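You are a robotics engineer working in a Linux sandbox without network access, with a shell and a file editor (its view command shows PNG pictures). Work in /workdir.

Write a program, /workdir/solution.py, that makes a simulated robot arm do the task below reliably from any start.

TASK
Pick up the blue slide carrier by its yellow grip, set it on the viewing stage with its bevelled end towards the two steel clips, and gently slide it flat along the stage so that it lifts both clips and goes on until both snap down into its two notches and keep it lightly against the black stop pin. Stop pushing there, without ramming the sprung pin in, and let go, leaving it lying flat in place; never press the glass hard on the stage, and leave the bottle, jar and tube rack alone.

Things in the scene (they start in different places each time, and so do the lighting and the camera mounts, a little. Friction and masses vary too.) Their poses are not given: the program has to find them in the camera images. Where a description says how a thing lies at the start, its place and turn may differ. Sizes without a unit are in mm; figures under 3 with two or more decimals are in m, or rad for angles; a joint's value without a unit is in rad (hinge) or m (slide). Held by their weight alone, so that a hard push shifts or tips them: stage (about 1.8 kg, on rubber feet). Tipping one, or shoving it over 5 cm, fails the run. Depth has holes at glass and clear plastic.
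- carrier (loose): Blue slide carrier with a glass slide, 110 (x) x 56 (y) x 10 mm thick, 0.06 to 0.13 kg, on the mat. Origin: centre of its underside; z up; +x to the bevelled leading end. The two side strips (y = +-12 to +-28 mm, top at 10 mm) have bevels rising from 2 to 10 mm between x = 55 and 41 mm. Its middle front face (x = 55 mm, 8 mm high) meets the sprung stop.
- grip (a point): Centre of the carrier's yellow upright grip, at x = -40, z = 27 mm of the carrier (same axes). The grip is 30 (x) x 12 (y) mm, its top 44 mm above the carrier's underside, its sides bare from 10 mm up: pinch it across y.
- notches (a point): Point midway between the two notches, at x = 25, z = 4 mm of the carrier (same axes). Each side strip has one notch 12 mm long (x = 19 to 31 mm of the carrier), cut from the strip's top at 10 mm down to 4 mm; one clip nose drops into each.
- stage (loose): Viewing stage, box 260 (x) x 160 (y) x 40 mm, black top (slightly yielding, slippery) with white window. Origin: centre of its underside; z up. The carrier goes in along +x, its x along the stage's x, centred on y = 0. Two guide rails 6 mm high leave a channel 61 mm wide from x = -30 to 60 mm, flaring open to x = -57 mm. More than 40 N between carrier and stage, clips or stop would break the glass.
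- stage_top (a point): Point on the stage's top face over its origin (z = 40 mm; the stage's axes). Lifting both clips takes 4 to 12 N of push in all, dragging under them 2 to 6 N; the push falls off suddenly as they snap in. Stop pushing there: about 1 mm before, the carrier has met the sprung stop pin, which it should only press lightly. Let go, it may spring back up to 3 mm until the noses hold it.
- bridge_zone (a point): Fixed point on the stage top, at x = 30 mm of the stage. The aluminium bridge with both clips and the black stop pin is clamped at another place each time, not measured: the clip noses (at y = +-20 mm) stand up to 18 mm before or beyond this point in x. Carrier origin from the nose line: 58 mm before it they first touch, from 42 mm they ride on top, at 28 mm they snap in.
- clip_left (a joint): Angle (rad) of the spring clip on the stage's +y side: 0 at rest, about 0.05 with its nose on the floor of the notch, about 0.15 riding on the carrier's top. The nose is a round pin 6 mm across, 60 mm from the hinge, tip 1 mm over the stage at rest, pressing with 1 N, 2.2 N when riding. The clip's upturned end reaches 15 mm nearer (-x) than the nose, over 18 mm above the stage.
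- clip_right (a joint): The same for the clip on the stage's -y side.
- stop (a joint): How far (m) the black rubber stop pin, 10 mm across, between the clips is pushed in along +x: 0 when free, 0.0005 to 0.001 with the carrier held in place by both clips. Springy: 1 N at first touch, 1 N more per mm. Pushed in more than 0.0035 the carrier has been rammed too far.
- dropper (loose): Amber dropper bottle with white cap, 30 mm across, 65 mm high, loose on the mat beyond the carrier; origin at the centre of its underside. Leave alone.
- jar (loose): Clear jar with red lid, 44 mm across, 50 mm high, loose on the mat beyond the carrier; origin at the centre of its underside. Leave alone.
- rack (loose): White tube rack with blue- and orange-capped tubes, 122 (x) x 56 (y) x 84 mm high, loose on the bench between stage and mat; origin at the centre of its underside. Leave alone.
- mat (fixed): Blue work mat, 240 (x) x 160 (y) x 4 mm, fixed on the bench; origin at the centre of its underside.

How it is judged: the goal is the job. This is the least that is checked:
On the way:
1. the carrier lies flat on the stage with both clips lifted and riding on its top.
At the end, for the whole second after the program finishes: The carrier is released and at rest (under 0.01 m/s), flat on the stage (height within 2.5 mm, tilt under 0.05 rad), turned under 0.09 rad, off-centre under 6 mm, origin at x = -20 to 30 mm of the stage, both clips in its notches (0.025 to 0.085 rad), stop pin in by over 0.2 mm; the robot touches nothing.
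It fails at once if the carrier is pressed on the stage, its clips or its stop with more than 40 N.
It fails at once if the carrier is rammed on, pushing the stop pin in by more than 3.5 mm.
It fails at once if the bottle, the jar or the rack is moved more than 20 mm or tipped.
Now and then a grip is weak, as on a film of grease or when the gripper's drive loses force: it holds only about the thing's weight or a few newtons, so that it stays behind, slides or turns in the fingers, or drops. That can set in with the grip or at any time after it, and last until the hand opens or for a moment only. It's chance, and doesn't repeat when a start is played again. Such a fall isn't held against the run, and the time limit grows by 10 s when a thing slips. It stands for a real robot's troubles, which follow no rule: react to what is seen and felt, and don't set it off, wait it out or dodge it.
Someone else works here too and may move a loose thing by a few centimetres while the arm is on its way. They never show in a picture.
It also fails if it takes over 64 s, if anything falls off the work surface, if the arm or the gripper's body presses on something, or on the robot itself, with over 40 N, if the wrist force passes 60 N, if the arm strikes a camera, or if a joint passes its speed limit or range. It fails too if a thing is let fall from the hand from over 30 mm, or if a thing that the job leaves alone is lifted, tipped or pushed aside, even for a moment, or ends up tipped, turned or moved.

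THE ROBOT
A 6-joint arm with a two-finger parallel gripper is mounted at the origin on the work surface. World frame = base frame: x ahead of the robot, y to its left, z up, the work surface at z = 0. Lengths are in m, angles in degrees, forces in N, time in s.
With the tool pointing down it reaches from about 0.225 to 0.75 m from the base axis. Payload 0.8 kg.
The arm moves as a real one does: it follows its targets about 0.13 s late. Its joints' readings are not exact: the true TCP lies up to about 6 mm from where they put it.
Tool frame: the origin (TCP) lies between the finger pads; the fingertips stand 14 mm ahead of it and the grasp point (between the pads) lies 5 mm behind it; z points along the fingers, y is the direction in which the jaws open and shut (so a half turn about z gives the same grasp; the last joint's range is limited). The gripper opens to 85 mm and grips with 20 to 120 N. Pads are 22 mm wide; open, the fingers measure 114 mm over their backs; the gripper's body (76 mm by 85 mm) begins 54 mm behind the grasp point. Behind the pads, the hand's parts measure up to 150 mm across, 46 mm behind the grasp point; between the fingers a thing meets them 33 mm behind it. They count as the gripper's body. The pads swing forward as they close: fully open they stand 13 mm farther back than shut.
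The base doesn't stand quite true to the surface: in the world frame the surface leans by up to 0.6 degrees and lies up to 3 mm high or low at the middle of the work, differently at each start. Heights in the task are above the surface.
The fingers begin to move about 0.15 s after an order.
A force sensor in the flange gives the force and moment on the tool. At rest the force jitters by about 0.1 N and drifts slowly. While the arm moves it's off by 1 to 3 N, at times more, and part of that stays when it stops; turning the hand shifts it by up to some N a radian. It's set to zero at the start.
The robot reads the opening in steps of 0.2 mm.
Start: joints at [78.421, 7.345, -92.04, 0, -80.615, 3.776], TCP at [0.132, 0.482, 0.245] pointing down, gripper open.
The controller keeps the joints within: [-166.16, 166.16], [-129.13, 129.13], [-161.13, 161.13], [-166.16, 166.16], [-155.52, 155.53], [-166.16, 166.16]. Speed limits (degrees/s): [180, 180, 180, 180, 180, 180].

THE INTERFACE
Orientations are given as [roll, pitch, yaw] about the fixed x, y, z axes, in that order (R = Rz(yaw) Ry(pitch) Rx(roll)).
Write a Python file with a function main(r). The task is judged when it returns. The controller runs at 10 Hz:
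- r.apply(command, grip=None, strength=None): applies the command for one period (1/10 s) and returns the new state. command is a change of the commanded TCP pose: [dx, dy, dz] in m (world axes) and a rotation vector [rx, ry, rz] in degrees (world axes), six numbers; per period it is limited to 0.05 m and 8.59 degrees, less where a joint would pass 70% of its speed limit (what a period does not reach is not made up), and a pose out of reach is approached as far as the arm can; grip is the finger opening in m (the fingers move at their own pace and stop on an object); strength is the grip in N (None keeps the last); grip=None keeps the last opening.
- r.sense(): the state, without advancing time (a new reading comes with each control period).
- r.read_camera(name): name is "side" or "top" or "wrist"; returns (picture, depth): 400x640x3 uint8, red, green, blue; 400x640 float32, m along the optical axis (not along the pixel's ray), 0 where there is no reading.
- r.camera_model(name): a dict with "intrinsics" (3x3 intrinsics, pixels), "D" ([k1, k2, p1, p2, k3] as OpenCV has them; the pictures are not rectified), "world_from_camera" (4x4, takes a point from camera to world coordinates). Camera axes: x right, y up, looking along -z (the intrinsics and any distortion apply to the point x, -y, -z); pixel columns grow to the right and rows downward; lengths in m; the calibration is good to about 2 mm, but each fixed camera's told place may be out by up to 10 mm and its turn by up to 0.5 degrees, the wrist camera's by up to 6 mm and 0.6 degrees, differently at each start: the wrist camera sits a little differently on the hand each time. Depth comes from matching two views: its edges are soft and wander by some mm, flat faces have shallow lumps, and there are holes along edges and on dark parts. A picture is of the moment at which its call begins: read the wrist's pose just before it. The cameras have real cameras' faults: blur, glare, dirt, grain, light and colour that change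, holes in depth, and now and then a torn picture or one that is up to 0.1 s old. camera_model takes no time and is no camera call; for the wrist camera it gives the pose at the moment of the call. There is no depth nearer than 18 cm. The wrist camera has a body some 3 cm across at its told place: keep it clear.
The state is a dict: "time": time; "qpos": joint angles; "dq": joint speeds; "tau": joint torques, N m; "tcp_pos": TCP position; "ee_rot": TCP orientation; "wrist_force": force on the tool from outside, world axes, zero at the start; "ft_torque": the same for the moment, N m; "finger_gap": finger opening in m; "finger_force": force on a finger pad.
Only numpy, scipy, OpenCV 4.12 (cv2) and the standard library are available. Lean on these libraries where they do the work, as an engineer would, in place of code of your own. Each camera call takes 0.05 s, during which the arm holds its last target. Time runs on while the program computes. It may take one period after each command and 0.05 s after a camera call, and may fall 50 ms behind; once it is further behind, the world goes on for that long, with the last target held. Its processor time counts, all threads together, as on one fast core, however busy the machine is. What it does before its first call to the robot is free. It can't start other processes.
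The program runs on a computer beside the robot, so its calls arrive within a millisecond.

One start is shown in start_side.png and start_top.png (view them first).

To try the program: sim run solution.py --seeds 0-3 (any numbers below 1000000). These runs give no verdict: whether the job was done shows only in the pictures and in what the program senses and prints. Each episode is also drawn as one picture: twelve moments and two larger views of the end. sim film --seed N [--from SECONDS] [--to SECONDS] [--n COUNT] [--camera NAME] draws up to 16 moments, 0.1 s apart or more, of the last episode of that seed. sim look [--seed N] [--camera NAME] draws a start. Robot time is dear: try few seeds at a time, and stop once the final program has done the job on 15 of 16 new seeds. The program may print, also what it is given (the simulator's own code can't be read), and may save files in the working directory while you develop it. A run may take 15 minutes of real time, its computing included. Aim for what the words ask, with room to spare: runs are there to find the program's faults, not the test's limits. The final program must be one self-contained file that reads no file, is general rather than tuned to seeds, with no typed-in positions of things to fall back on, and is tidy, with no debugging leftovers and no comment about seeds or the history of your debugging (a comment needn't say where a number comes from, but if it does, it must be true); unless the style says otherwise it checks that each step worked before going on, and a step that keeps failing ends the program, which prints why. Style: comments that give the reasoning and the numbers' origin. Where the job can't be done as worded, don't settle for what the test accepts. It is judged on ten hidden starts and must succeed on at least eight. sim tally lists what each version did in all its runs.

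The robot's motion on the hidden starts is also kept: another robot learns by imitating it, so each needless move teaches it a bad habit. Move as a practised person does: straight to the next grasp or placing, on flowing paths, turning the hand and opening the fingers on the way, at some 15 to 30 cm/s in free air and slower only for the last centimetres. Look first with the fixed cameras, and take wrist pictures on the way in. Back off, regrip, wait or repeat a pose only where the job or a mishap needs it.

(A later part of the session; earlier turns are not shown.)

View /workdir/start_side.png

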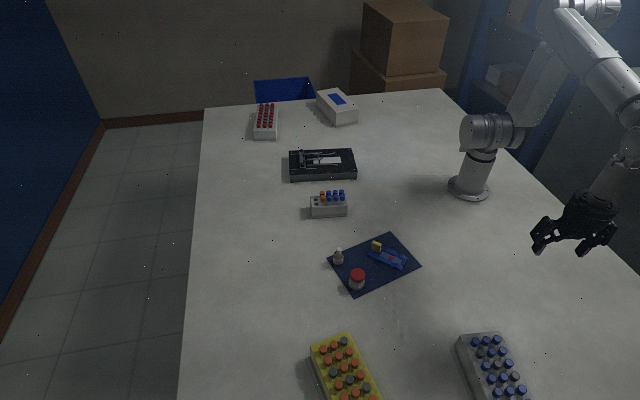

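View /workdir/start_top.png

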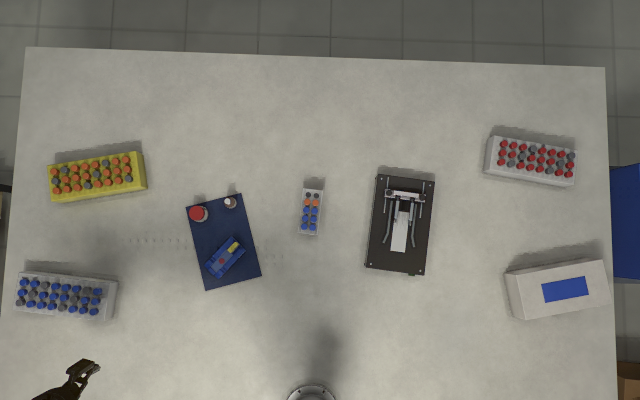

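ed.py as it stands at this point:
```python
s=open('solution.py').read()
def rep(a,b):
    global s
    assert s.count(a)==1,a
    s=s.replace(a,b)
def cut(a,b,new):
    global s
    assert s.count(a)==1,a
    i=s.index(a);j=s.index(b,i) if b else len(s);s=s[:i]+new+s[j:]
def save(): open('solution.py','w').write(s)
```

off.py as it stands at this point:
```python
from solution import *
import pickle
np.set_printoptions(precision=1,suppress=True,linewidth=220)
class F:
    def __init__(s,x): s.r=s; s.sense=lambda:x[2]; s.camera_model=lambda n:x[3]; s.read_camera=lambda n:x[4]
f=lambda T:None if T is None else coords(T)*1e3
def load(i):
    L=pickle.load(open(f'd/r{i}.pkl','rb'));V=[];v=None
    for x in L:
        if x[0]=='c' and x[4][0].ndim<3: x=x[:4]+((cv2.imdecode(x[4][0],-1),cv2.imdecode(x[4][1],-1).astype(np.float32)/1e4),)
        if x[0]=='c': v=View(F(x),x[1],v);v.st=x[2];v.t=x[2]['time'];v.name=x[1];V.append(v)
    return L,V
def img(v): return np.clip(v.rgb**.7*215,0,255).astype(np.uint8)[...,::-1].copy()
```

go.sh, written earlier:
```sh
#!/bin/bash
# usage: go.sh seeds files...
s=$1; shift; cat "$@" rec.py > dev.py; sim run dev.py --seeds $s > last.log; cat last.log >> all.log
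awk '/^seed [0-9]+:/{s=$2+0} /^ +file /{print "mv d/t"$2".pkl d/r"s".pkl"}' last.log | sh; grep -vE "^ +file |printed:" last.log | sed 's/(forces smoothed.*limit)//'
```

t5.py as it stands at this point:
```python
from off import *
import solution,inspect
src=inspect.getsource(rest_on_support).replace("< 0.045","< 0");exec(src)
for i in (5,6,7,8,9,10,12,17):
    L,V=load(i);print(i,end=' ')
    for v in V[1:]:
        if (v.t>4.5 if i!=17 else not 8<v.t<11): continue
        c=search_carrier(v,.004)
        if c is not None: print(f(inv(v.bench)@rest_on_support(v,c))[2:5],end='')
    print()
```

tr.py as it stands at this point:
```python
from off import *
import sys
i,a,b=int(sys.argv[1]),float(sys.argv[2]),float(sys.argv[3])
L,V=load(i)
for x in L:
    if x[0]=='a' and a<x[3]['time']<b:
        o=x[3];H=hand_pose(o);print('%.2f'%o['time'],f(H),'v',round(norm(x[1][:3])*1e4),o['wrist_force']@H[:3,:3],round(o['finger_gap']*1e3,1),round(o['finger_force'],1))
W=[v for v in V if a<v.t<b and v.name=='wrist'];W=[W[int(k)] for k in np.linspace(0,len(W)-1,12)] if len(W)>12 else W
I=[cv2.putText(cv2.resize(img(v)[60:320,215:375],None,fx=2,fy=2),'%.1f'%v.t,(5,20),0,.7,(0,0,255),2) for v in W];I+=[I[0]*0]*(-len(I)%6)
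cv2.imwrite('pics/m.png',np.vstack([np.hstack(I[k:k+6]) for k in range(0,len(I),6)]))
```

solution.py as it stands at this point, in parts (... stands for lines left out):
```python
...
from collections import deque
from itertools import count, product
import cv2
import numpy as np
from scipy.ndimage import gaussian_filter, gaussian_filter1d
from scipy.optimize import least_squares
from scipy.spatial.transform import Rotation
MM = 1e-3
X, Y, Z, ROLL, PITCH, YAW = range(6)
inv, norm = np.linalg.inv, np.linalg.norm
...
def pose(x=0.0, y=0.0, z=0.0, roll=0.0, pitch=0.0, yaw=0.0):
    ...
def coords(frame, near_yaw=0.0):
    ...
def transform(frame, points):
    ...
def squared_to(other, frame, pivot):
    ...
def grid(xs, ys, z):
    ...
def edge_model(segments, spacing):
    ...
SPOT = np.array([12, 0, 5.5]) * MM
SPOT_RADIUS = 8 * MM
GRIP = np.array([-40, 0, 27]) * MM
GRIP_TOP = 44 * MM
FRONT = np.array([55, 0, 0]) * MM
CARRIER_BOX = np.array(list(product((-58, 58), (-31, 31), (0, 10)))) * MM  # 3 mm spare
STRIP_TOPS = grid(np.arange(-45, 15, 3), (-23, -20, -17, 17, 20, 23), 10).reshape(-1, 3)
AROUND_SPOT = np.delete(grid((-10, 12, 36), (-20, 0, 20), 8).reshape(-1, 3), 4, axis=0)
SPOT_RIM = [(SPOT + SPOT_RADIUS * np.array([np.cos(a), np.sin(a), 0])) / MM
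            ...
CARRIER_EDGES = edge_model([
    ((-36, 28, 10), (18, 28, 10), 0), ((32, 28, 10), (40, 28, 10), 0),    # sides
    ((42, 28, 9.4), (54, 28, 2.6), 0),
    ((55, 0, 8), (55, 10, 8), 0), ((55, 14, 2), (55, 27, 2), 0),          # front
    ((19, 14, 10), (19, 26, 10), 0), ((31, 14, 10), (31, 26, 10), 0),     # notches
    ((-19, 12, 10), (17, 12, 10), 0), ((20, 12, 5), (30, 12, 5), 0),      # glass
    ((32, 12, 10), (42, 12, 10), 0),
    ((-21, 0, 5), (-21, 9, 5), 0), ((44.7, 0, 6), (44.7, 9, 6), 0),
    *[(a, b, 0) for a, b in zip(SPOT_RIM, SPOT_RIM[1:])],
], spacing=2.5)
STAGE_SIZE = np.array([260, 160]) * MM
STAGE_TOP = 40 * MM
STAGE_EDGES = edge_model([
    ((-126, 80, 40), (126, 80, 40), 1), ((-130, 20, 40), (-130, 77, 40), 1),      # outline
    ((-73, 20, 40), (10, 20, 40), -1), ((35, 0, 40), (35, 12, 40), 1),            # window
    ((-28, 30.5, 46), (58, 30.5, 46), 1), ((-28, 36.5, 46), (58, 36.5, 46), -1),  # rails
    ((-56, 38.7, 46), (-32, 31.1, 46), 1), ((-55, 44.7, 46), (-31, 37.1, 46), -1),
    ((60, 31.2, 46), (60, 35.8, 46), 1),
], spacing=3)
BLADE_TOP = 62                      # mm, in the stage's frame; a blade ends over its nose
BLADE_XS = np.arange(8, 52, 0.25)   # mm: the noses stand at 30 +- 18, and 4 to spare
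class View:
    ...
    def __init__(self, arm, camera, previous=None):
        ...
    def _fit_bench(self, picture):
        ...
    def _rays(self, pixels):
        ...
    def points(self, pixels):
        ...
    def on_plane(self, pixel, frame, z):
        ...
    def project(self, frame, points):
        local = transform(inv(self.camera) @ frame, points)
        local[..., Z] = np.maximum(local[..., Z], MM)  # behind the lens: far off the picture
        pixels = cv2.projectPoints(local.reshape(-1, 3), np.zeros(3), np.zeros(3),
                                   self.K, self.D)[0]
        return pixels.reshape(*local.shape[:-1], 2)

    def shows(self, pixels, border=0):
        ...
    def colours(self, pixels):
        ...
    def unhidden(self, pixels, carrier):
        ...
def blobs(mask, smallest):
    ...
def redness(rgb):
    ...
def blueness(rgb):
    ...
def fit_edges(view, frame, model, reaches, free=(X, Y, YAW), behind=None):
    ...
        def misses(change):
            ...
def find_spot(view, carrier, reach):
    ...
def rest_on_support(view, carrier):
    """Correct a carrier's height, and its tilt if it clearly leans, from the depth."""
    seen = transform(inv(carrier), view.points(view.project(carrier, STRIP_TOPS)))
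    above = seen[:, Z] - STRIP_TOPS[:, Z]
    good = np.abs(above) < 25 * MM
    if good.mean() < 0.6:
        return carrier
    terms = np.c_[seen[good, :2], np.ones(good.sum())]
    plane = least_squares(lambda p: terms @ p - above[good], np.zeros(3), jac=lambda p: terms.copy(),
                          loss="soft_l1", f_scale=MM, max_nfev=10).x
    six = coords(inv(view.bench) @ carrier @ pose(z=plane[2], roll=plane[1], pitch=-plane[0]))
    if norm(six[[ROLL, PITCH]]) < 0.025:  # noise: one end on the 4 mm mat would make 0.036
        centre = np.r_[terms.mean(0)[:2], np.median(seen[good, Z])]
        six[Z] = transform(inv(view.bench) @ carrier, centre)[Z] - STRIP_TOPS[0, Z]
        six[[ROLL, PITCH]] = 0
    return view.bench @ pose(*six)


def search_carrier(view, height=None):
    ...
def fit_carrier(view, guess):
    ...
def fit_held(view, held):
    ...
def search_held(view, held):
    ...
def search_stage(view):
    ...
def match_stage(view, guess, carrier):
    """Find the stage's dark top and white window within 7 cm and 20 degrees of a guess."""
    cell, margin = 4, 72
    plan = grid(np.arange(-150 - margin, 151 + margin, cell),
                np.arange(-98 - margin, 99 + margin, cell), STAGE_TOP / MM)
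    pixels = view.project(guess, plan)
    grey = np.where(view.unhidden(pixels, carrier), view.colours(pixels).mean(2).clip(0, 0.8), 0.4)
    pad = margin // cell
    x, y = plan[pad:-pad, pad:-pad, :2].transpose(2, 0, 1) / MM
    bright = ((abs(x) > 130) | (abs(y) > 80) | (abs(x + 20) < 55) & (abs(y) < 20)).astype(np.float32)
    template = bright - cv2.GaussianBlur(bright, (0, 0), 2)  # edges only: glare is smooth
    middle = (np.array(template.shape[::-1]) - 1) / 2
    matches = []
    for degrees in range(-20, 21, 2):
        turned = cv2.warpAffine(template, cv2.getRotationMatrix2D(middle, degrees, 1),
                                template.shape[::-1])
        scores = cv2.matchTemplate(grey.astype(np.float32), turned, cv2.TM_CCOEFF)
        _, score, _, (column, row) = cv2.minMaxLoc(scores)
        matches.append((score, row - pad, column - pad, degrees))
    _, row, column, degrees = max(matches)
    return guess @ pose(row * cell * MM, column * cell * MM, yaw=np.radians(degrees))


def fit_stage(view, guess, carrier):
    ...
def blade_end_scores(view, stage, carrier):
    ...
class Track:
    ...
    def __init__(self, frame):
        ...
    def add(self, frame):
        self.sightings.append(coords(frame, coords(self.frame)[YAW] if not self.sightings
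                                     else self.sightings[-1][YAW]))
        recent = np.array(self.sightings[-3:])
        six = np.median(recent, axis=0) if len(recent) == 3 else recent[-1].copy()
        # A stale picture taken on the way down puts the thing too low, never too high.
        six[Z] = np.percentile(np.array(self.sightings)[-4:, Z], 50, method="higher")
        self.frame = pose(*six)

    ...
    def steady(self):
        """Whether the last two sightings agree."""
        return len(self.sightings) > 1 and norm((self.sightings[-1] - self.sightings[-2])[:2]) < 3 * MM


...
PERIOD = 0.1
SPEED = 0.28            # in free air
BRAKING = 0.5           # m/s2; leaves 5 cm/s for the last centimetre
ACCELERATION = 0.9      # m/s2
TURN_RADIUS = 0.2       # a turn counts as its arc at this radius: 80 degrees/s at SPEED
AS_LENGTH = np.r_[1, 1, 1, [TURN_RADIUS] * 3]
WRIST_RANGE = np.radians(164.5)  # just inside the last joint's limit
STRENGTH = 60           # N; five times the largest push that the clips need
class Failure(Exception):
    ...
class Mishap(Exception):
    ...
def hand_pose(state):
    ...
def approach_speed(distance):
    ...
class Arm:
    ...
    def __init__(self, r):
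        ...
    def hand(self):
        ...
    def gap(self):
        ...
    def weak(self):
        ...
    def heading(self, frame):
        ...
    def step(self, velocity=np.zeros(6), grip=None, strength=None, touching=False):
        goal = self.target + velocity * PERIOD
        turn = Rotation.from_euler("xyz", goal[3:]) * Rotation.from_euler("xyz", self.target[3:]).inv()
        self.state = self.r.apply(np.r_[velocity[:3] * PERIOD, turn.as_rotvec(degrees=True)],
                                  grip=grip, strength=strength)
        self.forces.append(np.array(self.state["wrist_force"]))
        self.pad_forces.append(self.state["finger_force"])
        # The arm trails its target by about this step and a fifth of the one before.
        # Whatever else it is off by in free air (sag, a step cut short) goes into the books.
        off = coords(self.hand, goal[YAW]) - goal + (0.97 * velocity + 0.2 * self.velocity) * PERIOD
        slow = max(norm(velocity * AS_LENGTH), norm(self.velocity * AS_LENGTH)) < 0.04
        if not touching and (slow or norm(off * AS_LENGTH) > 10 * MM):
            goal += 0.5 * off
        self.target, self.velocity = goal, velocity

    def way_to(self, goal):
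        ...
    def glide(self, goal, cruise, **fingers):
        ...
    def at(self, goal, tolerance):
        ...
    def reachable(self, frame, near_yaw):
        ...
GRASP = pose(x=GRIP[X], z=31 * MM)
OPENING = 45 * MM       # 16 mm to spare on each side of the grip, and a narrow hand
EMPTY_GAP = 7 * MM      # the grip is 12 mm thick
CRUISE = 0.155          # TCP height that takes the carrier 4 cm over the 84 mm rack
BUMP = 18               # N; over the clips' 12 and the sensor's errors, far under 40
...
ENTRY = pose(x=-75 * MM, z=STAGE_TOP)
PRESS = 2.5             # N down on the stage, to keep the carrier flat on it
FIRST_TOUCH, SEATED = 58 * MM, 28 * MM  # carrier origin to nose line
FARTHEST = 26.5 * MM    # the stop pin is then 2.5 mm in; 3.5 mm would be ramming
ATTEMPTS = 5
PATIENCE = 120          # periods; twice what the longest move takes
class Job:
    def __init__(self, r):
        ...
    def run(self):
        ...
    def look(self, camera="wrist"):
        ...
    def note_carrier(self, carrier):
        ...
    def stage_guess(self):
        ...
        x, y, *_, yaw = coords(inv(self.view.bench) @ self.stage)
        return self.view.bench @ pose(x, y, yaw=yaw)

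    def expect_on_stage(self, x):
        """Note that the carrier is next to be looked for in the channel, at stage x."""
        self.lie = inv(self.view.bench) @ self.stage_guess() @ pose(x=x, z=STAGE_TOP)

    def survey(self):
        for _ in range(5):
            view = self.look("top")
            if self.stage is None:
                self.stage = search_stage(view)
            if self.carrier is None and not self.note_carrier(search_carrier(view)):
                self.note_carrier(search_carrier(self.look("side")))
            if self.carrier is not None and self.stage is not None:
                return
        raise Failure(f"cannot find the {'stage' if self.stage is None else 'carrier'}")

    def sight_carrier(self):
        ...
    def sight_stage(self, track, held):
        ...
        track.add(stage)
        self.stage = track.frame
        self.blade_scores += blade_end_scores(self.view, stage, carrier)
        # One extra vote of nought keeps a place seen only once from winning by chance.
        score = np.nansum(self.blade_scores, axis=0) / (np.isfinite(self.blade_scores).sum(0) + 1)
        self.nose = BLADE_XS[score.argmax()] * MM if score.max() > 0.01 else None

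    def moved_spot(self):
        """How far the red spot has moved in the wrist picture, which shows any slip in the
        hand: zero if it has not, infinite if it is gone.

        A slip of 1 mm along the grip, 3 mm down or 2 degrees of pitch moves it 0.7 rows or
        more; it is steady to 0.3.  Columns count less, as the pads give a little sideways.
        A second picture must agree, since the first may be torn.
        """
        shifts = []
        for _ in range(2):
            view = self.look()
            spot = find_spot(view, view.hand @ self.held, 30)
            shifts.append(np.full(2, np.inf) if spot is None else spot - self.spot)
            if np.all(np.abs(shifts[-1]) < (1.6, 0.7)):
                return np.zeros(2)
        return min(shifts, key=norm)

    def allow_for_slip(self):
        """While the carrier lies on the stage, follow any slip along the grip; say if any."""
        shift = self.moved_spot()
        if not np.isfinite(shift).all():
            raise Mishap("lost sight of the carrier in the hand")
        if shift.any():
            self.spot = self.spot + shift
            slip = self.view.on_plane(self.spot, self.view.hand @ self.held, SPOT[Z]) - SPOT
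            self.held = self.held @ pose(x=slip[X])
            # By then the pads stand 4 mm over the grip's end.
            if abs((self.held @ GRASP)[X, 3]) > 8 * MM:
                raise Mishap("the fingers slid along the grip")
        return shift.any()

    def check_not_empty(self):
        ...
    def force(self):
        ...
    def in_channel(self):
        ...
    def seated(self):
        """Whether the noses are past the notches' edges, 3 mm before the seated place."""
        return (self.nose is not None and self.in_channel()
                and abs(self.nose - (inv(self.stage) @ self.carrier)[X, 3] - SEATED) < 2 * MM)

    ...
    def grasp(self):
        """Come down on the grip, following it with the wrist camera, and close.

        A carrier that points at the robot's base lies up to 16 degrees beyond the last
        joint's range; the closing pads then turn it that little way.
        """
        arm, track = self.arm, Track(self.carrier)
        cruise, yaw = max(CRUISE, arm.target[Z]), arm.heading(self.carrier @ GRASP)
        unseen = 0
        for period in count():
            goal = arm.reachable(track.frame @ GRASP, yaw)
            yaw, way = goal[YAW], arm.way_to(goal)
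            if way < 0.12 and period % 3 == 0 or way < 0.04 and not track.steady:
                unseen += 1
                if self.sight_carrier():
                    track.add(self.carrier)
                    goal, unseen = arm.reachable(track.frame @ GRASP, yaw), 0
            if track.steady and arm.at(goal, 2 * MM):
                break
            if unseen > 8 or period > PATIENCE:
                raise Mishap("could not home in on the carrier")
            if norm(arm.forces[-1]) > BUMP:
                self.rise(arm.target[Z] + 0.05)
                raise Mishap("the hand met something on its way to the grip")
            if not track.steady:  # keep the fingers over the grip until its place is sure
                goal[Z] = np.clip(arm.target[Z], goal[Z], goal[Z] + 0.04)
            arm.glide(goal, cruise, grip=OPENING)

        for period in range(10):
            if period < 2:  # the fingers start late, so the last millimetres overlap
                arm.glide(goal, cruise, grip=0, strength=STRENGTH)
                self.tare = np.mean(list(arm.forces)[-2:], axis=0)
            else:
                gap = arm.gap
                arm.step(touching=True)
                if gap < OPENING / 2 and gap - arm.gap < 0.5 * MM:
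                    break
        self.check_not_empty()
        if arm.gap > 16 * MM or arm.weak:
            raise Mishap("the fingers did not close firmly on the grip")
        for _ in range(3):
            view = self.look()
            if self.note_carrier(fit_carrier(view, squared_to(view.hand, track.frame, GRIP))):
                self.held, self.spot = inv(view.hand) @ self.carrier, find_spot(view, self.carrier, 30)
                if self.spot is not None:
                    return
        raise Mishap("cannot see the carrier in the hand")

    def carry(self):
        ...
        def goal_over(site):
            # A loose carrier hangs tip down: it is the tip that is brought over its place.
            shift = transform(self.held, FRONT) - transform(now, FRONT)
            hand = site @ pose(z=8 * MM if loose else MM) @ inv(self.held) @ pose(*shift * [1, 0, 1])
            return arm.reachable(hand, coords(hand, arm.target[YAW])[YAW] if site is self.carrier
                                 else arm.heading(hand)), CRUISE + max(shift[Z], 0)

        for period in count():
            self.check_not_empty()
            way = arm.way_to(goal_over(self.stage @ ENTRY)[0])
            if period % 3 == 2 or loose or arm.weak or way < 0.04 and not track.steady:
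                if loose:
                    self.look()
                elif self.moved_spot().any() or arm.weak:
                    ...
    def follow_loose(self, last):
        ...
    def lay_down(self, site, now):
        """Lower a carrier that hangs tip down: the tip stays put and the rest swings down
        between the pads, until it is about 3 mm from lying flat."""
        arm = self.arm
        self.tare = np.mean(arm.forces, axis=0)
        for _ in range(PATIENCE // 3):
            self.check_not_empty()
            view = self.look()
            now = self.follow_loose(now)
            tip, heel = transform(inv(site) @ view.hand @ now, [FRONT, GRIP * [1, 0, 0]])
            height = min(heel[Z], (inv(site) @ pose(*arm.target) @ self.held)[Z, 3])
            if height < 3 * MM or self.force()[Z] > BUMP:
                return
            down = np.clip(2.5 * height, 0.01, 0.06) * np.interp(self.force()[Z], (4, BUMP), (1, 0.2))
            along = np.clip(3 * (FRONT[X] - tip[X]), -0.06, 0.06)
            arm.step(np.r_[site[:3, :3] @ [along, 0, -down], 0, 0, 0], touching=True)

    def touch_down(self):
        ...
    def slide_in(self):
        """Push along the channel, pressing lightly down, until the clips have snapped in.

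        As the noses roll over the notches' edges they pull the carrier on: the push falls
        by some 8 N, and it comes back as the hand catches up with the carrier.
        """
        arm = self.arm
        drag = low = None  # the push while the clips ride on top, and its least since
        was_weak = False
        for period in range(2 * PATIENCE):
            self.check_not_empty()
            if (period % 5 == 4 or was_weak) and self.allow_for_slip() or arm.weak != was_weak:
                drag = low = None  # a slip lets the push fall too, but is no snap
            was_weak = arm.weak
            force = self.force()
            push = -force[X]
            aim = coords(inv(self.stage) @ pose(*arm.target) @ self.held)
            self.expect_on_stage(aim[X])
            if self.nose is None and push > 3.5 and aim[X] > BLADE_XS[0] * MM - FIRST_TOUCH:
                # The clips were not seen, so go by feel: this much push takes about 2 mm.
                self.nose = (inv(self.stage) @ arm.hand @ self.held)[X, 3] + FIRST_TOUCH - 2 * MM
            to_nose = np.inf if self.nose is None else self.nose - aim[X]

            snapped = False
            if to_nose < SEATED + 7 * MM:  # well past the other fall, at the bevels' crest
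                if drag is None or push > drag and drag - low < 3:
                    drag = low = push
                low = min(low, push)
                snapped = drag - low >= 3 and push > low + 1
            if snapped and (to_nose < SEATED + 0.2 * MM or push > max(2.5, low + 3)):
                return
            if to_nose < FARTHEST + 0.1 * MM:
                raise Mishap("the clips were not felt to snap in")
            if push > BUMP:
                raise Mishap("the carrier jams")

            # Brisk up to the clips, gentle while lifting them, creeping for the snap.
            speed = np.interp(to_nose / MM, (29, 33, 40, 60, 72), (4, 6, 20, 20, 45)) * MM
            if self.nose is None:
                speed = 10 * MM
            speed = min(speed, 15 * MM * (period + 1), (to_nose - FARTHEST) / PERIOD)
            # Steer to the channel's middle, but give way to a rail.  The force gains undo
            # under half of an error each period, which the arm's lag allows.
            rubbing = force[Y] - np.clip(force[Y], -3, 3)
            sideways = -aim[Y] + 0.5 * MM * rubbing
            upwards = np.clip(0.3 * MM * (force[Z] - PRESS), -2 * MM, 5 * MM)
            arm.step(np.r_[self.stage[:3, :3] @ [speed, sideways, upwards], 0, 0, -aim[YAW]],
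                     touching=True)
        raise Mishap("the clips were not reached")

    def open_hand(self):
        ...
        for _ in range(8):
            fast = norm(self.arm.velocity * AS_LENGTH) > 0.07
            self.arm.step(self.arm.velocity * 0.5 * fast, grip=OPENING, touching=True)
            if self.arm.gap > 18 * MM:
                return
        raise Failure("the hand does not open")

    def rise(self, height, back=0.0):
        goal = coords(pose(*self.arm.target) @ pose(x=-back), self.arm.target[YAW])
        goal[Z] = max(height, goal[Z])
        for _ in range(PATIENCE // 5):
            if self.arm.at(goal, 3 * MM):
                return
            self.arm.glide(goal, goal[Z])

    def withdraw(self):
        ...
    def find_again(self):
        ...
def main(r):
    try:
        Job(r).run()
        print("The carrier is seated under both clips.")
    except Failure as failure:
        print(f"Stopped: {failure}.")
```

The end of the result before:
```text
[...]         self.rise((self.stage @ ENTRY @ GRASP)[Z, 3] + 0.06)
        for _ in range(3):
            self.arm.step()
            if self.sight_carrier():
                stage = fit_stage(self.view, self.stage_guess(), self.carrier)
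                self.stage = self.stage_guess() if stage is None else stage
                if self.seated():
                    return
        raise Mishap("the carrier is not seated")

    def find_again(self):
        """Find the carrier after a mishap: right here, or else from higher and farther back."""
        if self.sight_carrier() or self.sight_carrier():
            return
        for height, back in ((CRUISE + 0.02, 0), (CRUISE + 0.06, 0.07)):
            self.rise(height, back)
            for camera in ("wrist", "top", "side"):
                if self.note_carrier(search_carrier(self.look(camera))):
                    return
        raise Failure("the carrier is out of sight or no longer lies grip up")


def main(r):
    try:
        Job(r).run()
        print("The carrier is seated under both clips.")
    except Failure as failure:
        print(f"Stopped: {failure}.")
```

```bash
cd /workdir; python3 - <<'E'
from ed import *
cut("    def moved_spot(self):","        if shift.any():",'''    def moved_spot(self):
        """How far the red spot has moved in the wrist picture, which shows a slip in the hand.

        Sliding 1 mm along the grip or 4 mm down, or pitching 2 degrees, moves it about 0.7
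        rows; unmoved it is steady to 0.4.  Columns count less, as the pads give sideways.
        A second picture must agree, since the first may be torn.  A spot lost in glare
        proves nothing: if the carrier has dropped, the fingers will tell.
        """
        shifts = []
        for _ in range(2):
            view = self.look()
            spot = find_spot(view, view.hand @ self.held, 70)
            if spot is None or np.all(np.abs(spot - self.spot) < (1.6, 0.7)):
                return np.zeros(2)
            shifts.append(spot - self.spot)
        return min(shifts, key=norm)

    def allow_for_slip(self):
        """While the carrier lies on the stage, follow any slip along the grip; say if any."""
        shift = self.moved_spot()
''')
rep('''        self.sightings.append(coords(frame, coords(self.frame)[YAW] if not self.sightings
                                     else self.sightings[-1][YAW]))
''','''        self.sightings.append(coords(frame, self.sightings[-1][YAW] if self.sightings else 0.0))
''')
rep('''        return len(self.sightings) > 1 and norm((self.sightings[-1] - self.sightings[-2])[:2]) < 3 * MM''',
'''        return (len(self.sightings) > 1
                and norm((self.sightings[-1] - self.sightings[-2])[:2]) < 3 * MM)''')
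rep('''        goal = self.target + velocity * PERIOD
        turn = Rotation.from_euler("xyz", goal[3:]) * Rotation.from_euler("xyz", self.target[3:]).inv()
''','''        """Move at this velocity for one period."""
        goal = self.target + velocity * PERIOD
        turn = Rotation.from_matrix((pose(*goal) @ inv(pose(*self.target)))[:3, :3])
''')
rep('''np.zeros(3), jac=lambda p: terms.copy(),
                          loss=''','''np.zeros(3),
                          jac=lambda p: terms.copy(), loss=''')
rep('''    bright = ((abs(x) > 130) | (abs(y) > 80) | (abs(x + 20) < 55) & (abs(y) < 20)).astype(np.float32)
''','''    window = (abs(x + 20) < 55) & (abs(y) < 20)
    bright = ((abs(x) > 130) | (abs(y) > 80) | window).astype(np.float32)
''')
rep('''                self.held, self.spot = inv(view.hand) @ self.carrier, find_spot(view, self.carrier, 30)
''','''                self.held = inv(view.hand) @ self.carrier
                self.spot = find_spot(view, self.carrier, 30)
''')
rep('''            if track.steady and arm.at(goal, 2 * MM):
                break
''','''            if track.steady and arm.at(goal, 2 * MM):
                self.close_hand(goal, track.frame)
                return
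''')
rep('''        for period in range(10):
            if period < 2:''','''    def close_hand(self, goal, carrier):
        """Grip, and measure where in the hand the carrier has come to lie."""
        arm = self.arm
        for period in range(10):
            if period < 2:''')
rep("arm.glide(goal, cruise, grip=0,","arm.glide(goal, CRUISE, grip=0,")
rep("squared_to(view.hand, track.frame, GRIP)","squared_to(view.hand, carrier, GRIP)")
cut("            shift = transform(self.held, FRONT)","        for period in count():\n            self.check_not_empty()",'''            shift = (transform(self.held, FRONT) - transform(now, FRONT)) * [1, 0, 1]
            hand = site @ pose(z=8 * MM if loose else MM) @ inv(self.held) @ pose(*shift)
            return arm.reachable(hand, arm.heading(hand)), CRUISE + max(shift[Z], 0)

''')
rep('''            down = np.clip(2.5 * height, 0.01, 0.06) * np.interp(self.force()[Z], (4, BUMP), (1, 0.2))
''','''            caution = np.interp(self.force()[Z], (4, BUMP), (1, 0.2))
            down = caution * np.clip(2.5 * height, 0.01, 0.06)
''')
rep('''"""Whether the noses are past the notches' edges, 3 mm before the seated place."""''','''"""Whether the carrier is where the notches hold it; 3 mm short, the clips still ride."""''')
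rep("by some 8 N, and","by 5 to 10 N, and")
rep('''    def rise(self, height, back=0.0):
''','''    def rise(self, height, back=0.0):
        """Go up to this height, and backwards to bring what is under the hand into view."""
''')
rep('''    def survey(self):
''','''    def survey(self):
        """Find stage and carrier with the fixed cameras, before moving."""
''')
rep('''    try:
        Job(r).run()
        print("The carrier is seated under both clips.")
    except Failure as failure:
        print(f"Stopped: {failure}.")
''','''    job = Job(r)
    try:
        job.run()
    except Failure as failure:
        print(f"Stopped: {failure}.")
    else:
        x, y, _ = (inv(job.stage) @ job.carrier)[:3, 3]
        print(f"Seated: {(job.nose - x) / MM:.1f} mm from the noses, {y / MM:+.1f} mm off centre.")
''')
save()
E
python3 -c "import solution"; awk 'length>100{print NR}' solution.py; sim run solution.py --seeds 100-107 | sed 's/(forces smoothed.*limit)//'
```

```text
seed 100: ran (15.6 s)
  peaks : {'wrist_N': 7.48, 'joint_speed': 0.22}
  printed:
    Seated: 27.8 mm from the noses, -0.3 mm off centre.
seed 101: ran (16.3 s)
  peaks : {'wrist_N': 8.39, 'joint_speed': 0.39}
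  printed:
    Seated: 28.4 mm from the noses, -2.0 mm off centre.
seed 102: ran (15.3 s)
  peaks : {'wrist_N': 7.52, 'joint_speed': 0.22}; upsets: ['stage was moved 26 mm at 7.0 s']
  printed:
    Seated: 28.4 mm from the noses, +0.0 mm off centre.
seed 103: ran (18.15 s)
  peaks : {'wrist_N': 13.24, 'joint_speed': 0.41}; upsets: ['stage was moved 18 mm at 9.1 s']
  printed:
    6.3 s: the carrier came loose in the fingers
    Seated: 28.3 mm from the noses, -1.5 mm off centre.
seed 104: ran (17.35 s)
  peaks : {'wrist_N': 7.6, 'joint_speed': 0.25}
  printed:
    Seated: 28.4 mm from the noses, -0.7 mm off centre.
seed 105: ran (16.3 s)
  peaks : {'wrist_N': 7.5, 'joint_speed': 0.26}; upsets: ['stage was moved 29 mm at 7.7 s']
  printed:
    Seated: 29.4 mm from the noses, -0.1 mm off centre.
seed 106: ran (14.85 s)
  peaks : {'wrist_N': 6.77, 'joint_speed': 0.34}
  printed:
    Seated: 28.3 mm from the noses, -0.1 mm off centre.
seed 107: ran (15.85 s)
  peaks : {'wrist_N': 9.14, 'joint_speed': 0.3}
  printed:
    Seated: 27.8 mm from the noses, +0.1 mm off centre.
seed 100 drawn, picture: /workdir/pics/film_43_100.png
seed 101 drawn, picture: /workdir/pics/film_43_101.png
seed 102 drawn, picture: /workdir/pics/film_43_102.png
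seed 103 drawn, picture: /workdir/pics/film_43_103.png
seed 104 drawn, picture: /workdir/pics/film_43_104.png
seed 105 drawn, picture: /workdir/pics/film_43_105.png
seed 106 drawn, picture: /workdir/pics/film_43_106.png
seed 107 drawn, picture: /workdir/pics/film_43_107.png
8 run
```

View /workdir/pics/film_43_105.png

```bash
cd /workdir; sim film --seed 105 --from 13.4 --to 14.6 --n 4 --camera wrist;  sim film --seed 105 --from 16 --to 16.1 --n 1 --camera wrist; sim film --seed 107 --from 15.6 --to 15.7 --n 1 --camera wrist; ls -t pics | head -3 | while read f; do python3 -c "import cv2;print('$f',cv2.imread('pics/$f').shape)"; done
```

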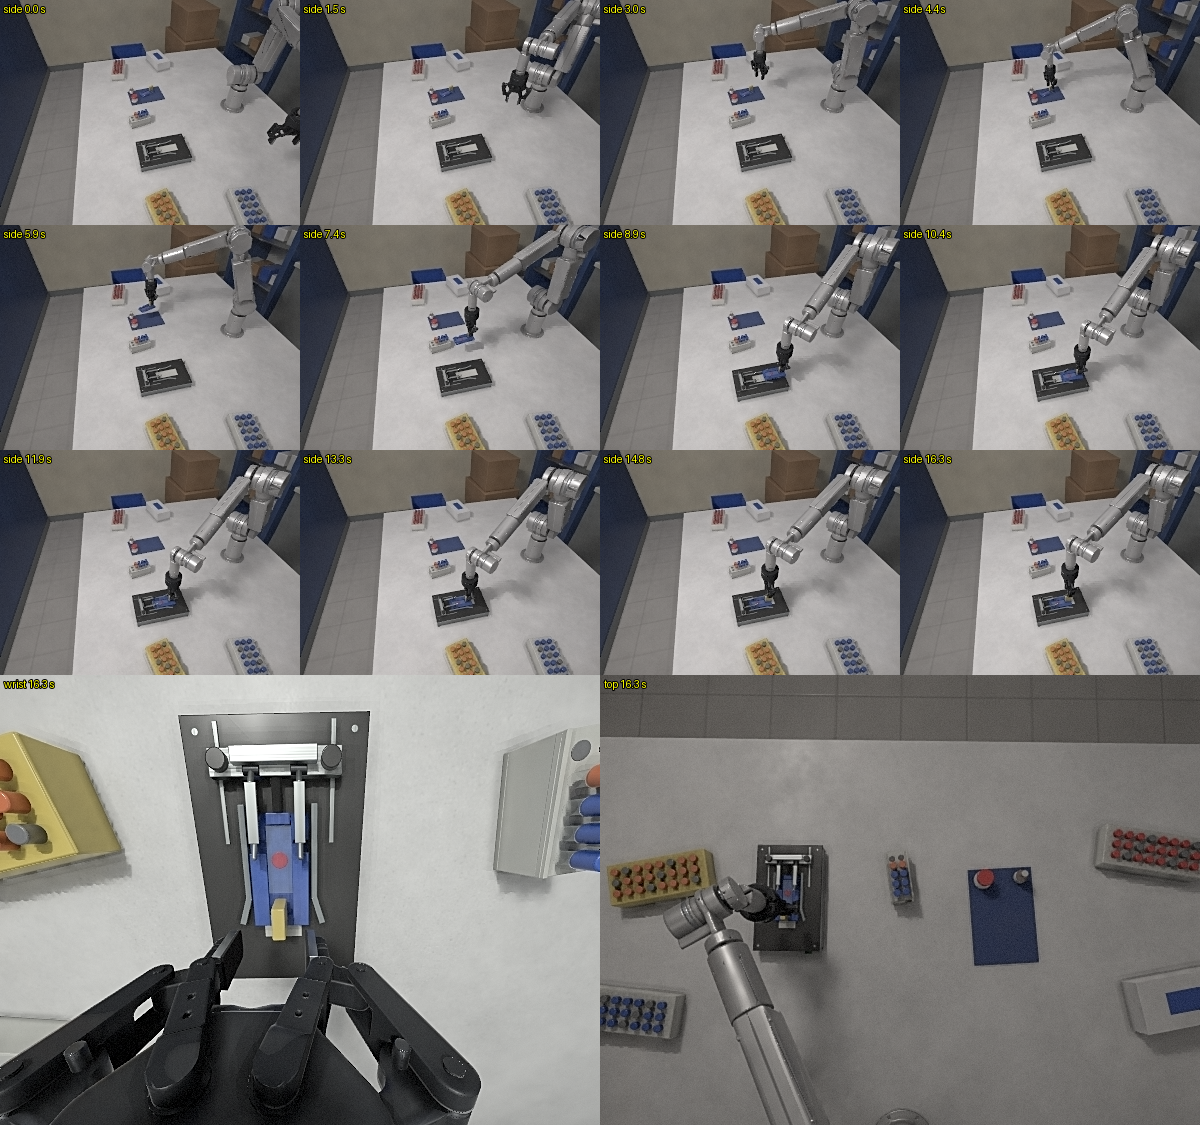

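```text
picture: /workdir/pics/part_0_105.png
picture: /workdir/pics/part_1_105.png
picture: /workdir/pics/part_2_107.png
part_2_107.png (450, 1200, 3)
part_1_105.png (450, 1200, 3)
part_0_105.png (900, 1200, 3)
```

```bash
cd /workdir; sim run solution.py --seeds 108-115 | sed 's/(forces smoothed.*limit)//' | grep -v drawn; python3 - <<'E'
import cv2,glob,numpy as np
I=[cv2.putText(cv2.resize(cv2.imread(glob.glob(f'pics/film_*_{s}.png')[0])[760:950,235:325],None,fx=2.7,fy=2.7,interpolation=cv2.INTER_CUBIC),str(s),(3,20),0,.7,(0,0,255),2) for s in range(100,116)]
cv2.imwrite('pics/m.png',np.vstack([np.hstack(I[:8]),np.hstack(I[8:])]))
E
sim tally
```

View /workdir/pics/m.png

```text
seed 108: ran (17.15 s)
  peaks : {'wrist_N': 8.12, 'joint_speed': 0.43}; upsets: ['stage was moved 27 mm at 2.1 s']
  printed:
    Seated: 28.0 mm from the noses, -0.7 mm off centre.
seed 109: ran (15.75 s)
  peaks : {'wrist_N': 7.26, 'joint_speed': 0.35}
  printed:
    Seated: 28.4 mm from the noses, -2.5 mm off centre.
seed 110: ran (15.5 s)
  peaks : {'wrist_N': 7.88, 'joint_speed': 0.3}
  printed:
    Seated: 28.8 mm from the noses, -2.0 mm off centre.
seed 111: ran (17.85 s)
  peaks : {'wrist_N': 14.04, 'joint_speed': 0.24}
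  printed:
    10.4 s: the carrier came loose in the fingers
    Seated: 28.4 mm from the noses, -0.3 mm off centre.
seed 112: ran (16.4 s)
  peaks : {'wrist_N': 6.64, 'joint_speed': 0.31}
  printed:
    Seated: 28.2 mm from the noses, +0.2 mm off centre.
seed 113: ran (15.1 s)
  peaks : {'wrist_N': 7.25, 'joint_speed': 0.24}
  printed:
    Seated: 28.3 mm from the noses, -1.3 mm off centre.
seed 114: ran (20.75 s)
  peaks : {'wrist_N': 12.33, 'joint_speed': 0.34}
  printed:
    8.8 s: the carrier came loose in the fingers
    Seated: 28.4 mm from the noses, -0.7 mm off centre.
seed 115: ran (14.65 s)
  peaks : {'wrist_N': 6.94, 'joint_speed': 0.2}
  printed:
    Seated: 27.9 mm from the noses, -1.9 mm off centre.
8 run
versions 1-5: 18 runs
version 6, dev.py: 4 runs, on seeds 9-12; peak wrist force 9 N, highest fall 0 mm, largest shift of a thing to be left alone 0 mm
version 7, dev.py: 1 runs, on seeds 13; peak wrist force 8 N, highest fall 0 mm, largest shift of a thing to be left alone 0 mm
version 8, dev.py: 1 runs, on seeds 14; peak wrist force 7 N, highest fall 0 mm, largest shift of a thing to be left alone 0 mm
version 9, dev.py: 1 runs, on seeds 15; peak wrist force 13 N, highest fall 0 mm, largest shift of a thing to be left alone 0 mm
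version 10, dev.py: 1 runs, on seeds 13; peak wrist force 8 N, highest fall 70 mm, largest shift of a thing to be left alone 0 mm
version 11, dev.py: 1 runs, on seeds 16; peak wrist force 8 N, highest fall 45 mm, largest shift of a thing to be left alone 0 mm
version 12, dev.py: 1 runs, on seeds 14; peak wrist force 10 N, highest fall 15 mm, largest shift of a thing to be left alone 21 mm
version 13, dev.py: 1 runs, on seeds 17; peak wrist force 10 N, highest fall 18 mm, largest shift of a thing to be left alone 0 mm
version 14, dev.py: 1 runs, on seeds 17; peak wrist force 7 N, highest fall 13 mm, largest shift of a thing to be left alone 0 mm
version 15, dev.py: 1 runs, on seeds 18; peak wrist force 11 N, highest fall 0 mm, largest shift of a thing to be left alone 0 mm
version 16, dev.py: 4 runs, on seeds 19-22; peak wrist force 12 N, highest fall 0 mm, largest shift of a thing to be left alone 0 mm
version 17, solution.py as it stands: 16 runs, on seeds 100-115; peak wrist force 14 N, highest fall 0 mm, largest shift of a thing to be left alone 0 mm
```

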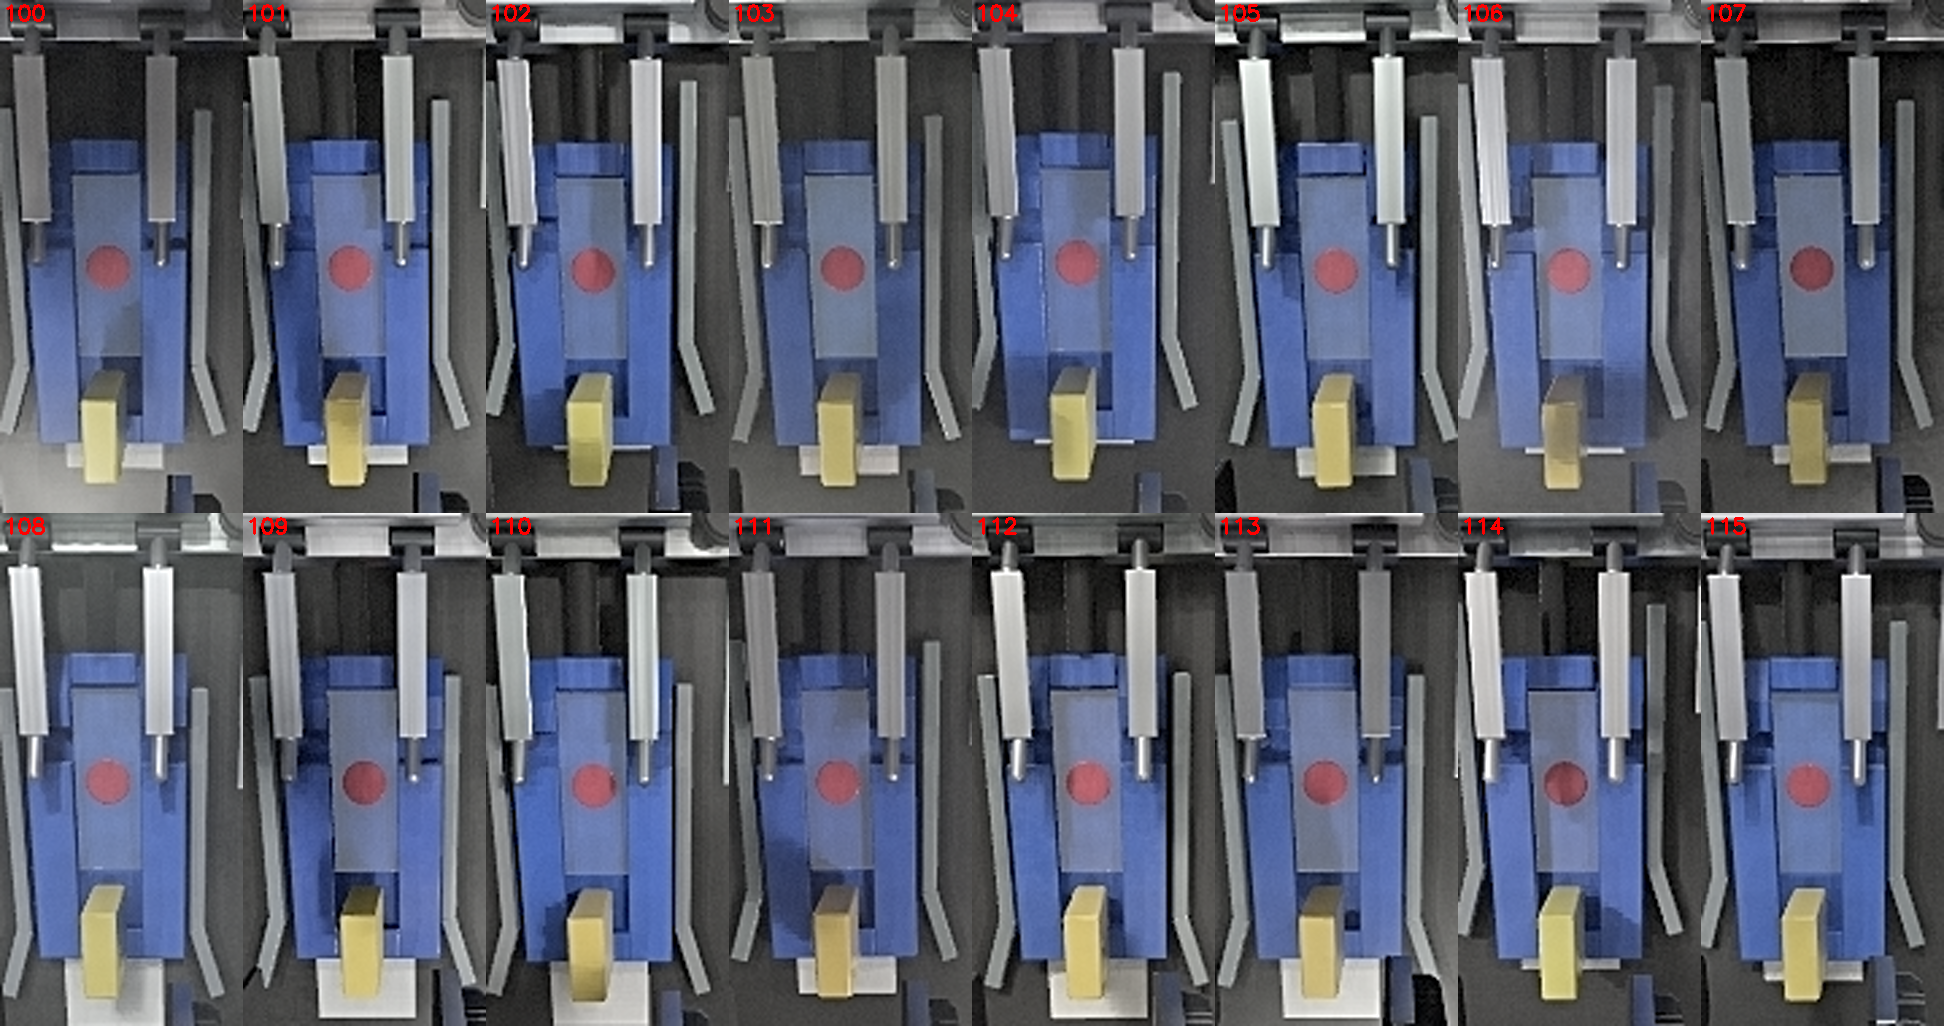

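```bash
cd /workdir; cat > t7.py <<'E'
from off import *
L,V=load(14)
for v in V[1:]:
    if v.t>13:break
    hsv=cv2.cvtColor(v.rgb,cv2.COLOR_RGB2HSV);P=[]
    for b in blobs(cv2.inRange(hsv,(10,.45,.5),(30,1,9)),60):
        p=v.on_plane(b.mean(0),v.bench,.08)
        if abs(p[1]+.12)<.1 and abs(p[0]-.54)<.1:P.append(p[:2]*1e3)
    if P:print('%.2f'%v.t,*P,'hand z %.0f'%(v.hand[2,3]*1e3))
E
python3 t7.py; mkdir -p dev && mv a_see.py b_cal.py c0.py dbg.py dev.py ed.py grab.py inj.py off.py p1.py rec.py t*.py v.py x.py go.sh *.log *.txt d dev/; rm -rf __pycache__; grep -nE "seed|open\(|pickle" solution.py; ls
```

```text
1.85 [ 520.3 -106.9] hand z 216
2.20 [ 520.3 -106.7] hand z 191
2.55 [ 520.7 -107.5] hand z 145
2.90 [ 521.  -106.8] hand z 94
3.25 [ 521.3 -106.9] hand z 54
4.00 [ 521.9 -104.7] hand z 39
4.25 [ 521.7 -104.4] hand z 44
4.60 [ 521.1 -106.4] hand z 105
4.95 [ 520.9 -108.4] hand z 146
5.10 [ 520.8 -108.9] hand z 153
5.15 [ 520.4 -109.7] hand z 153
5.30 [ 518. -104.] [ 520.1 -125. ] hand z 155
5.45 [ 517.4 -107.3] [ 519.3 -128.5] hand z 161
5.90 [ 518.4 -102.8] [ 520. -125.] hand z 197
6.25 [ 518.6 -103.5] [ 520.3 -125.2] hand z 196
6.60 [ 519.8 -104.1] [ 521.1 -126. ] hand z 173
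6.95 [ 519.2 -126.9] hand z 126
7.30 [ 519.8 -129. ] hand z 75
7.65 [ 517.1 -105.9] [ 524.2 -129.1] hand z 43
8.30 [ 518.3 -107.3] [ 524.7 -129.7] hand z 36
8.55 [ 517.7 -108. ] [509.1 -95.5] [ 524.4 -129.4] hand z 42
8.70 [ 521.4 -129.7] hand z 63
8.75 [ 520.2 -129.7] hand z 71
9.40 [ 519.6 -128.4] hand z 114
10.00 [ 520.1 -130.2] hand z 61
10.35 [509.2 -95.9] [ 517.2 -107.2] [ 524.2 -129. ] hand z 39
10.90 [ 514.9 -103.5] [ 524.5 -129.5] hand z 36
11.15 [ 517.3 -108.1] [ 524.3 -129.3] hand z 42
11.85 [ 521.8 -106.2] [ 522.4 -127.8] hand z 145
12.20 [ 521.7 -107.2] [ 523.  -128.1] hand z 154
12.55 [ 522.5 -118.1] hand z 155
12.90 [ 522.2 -118.1] hand z 137
dev
pics
solution.py
start_side.png
start_top.png
```

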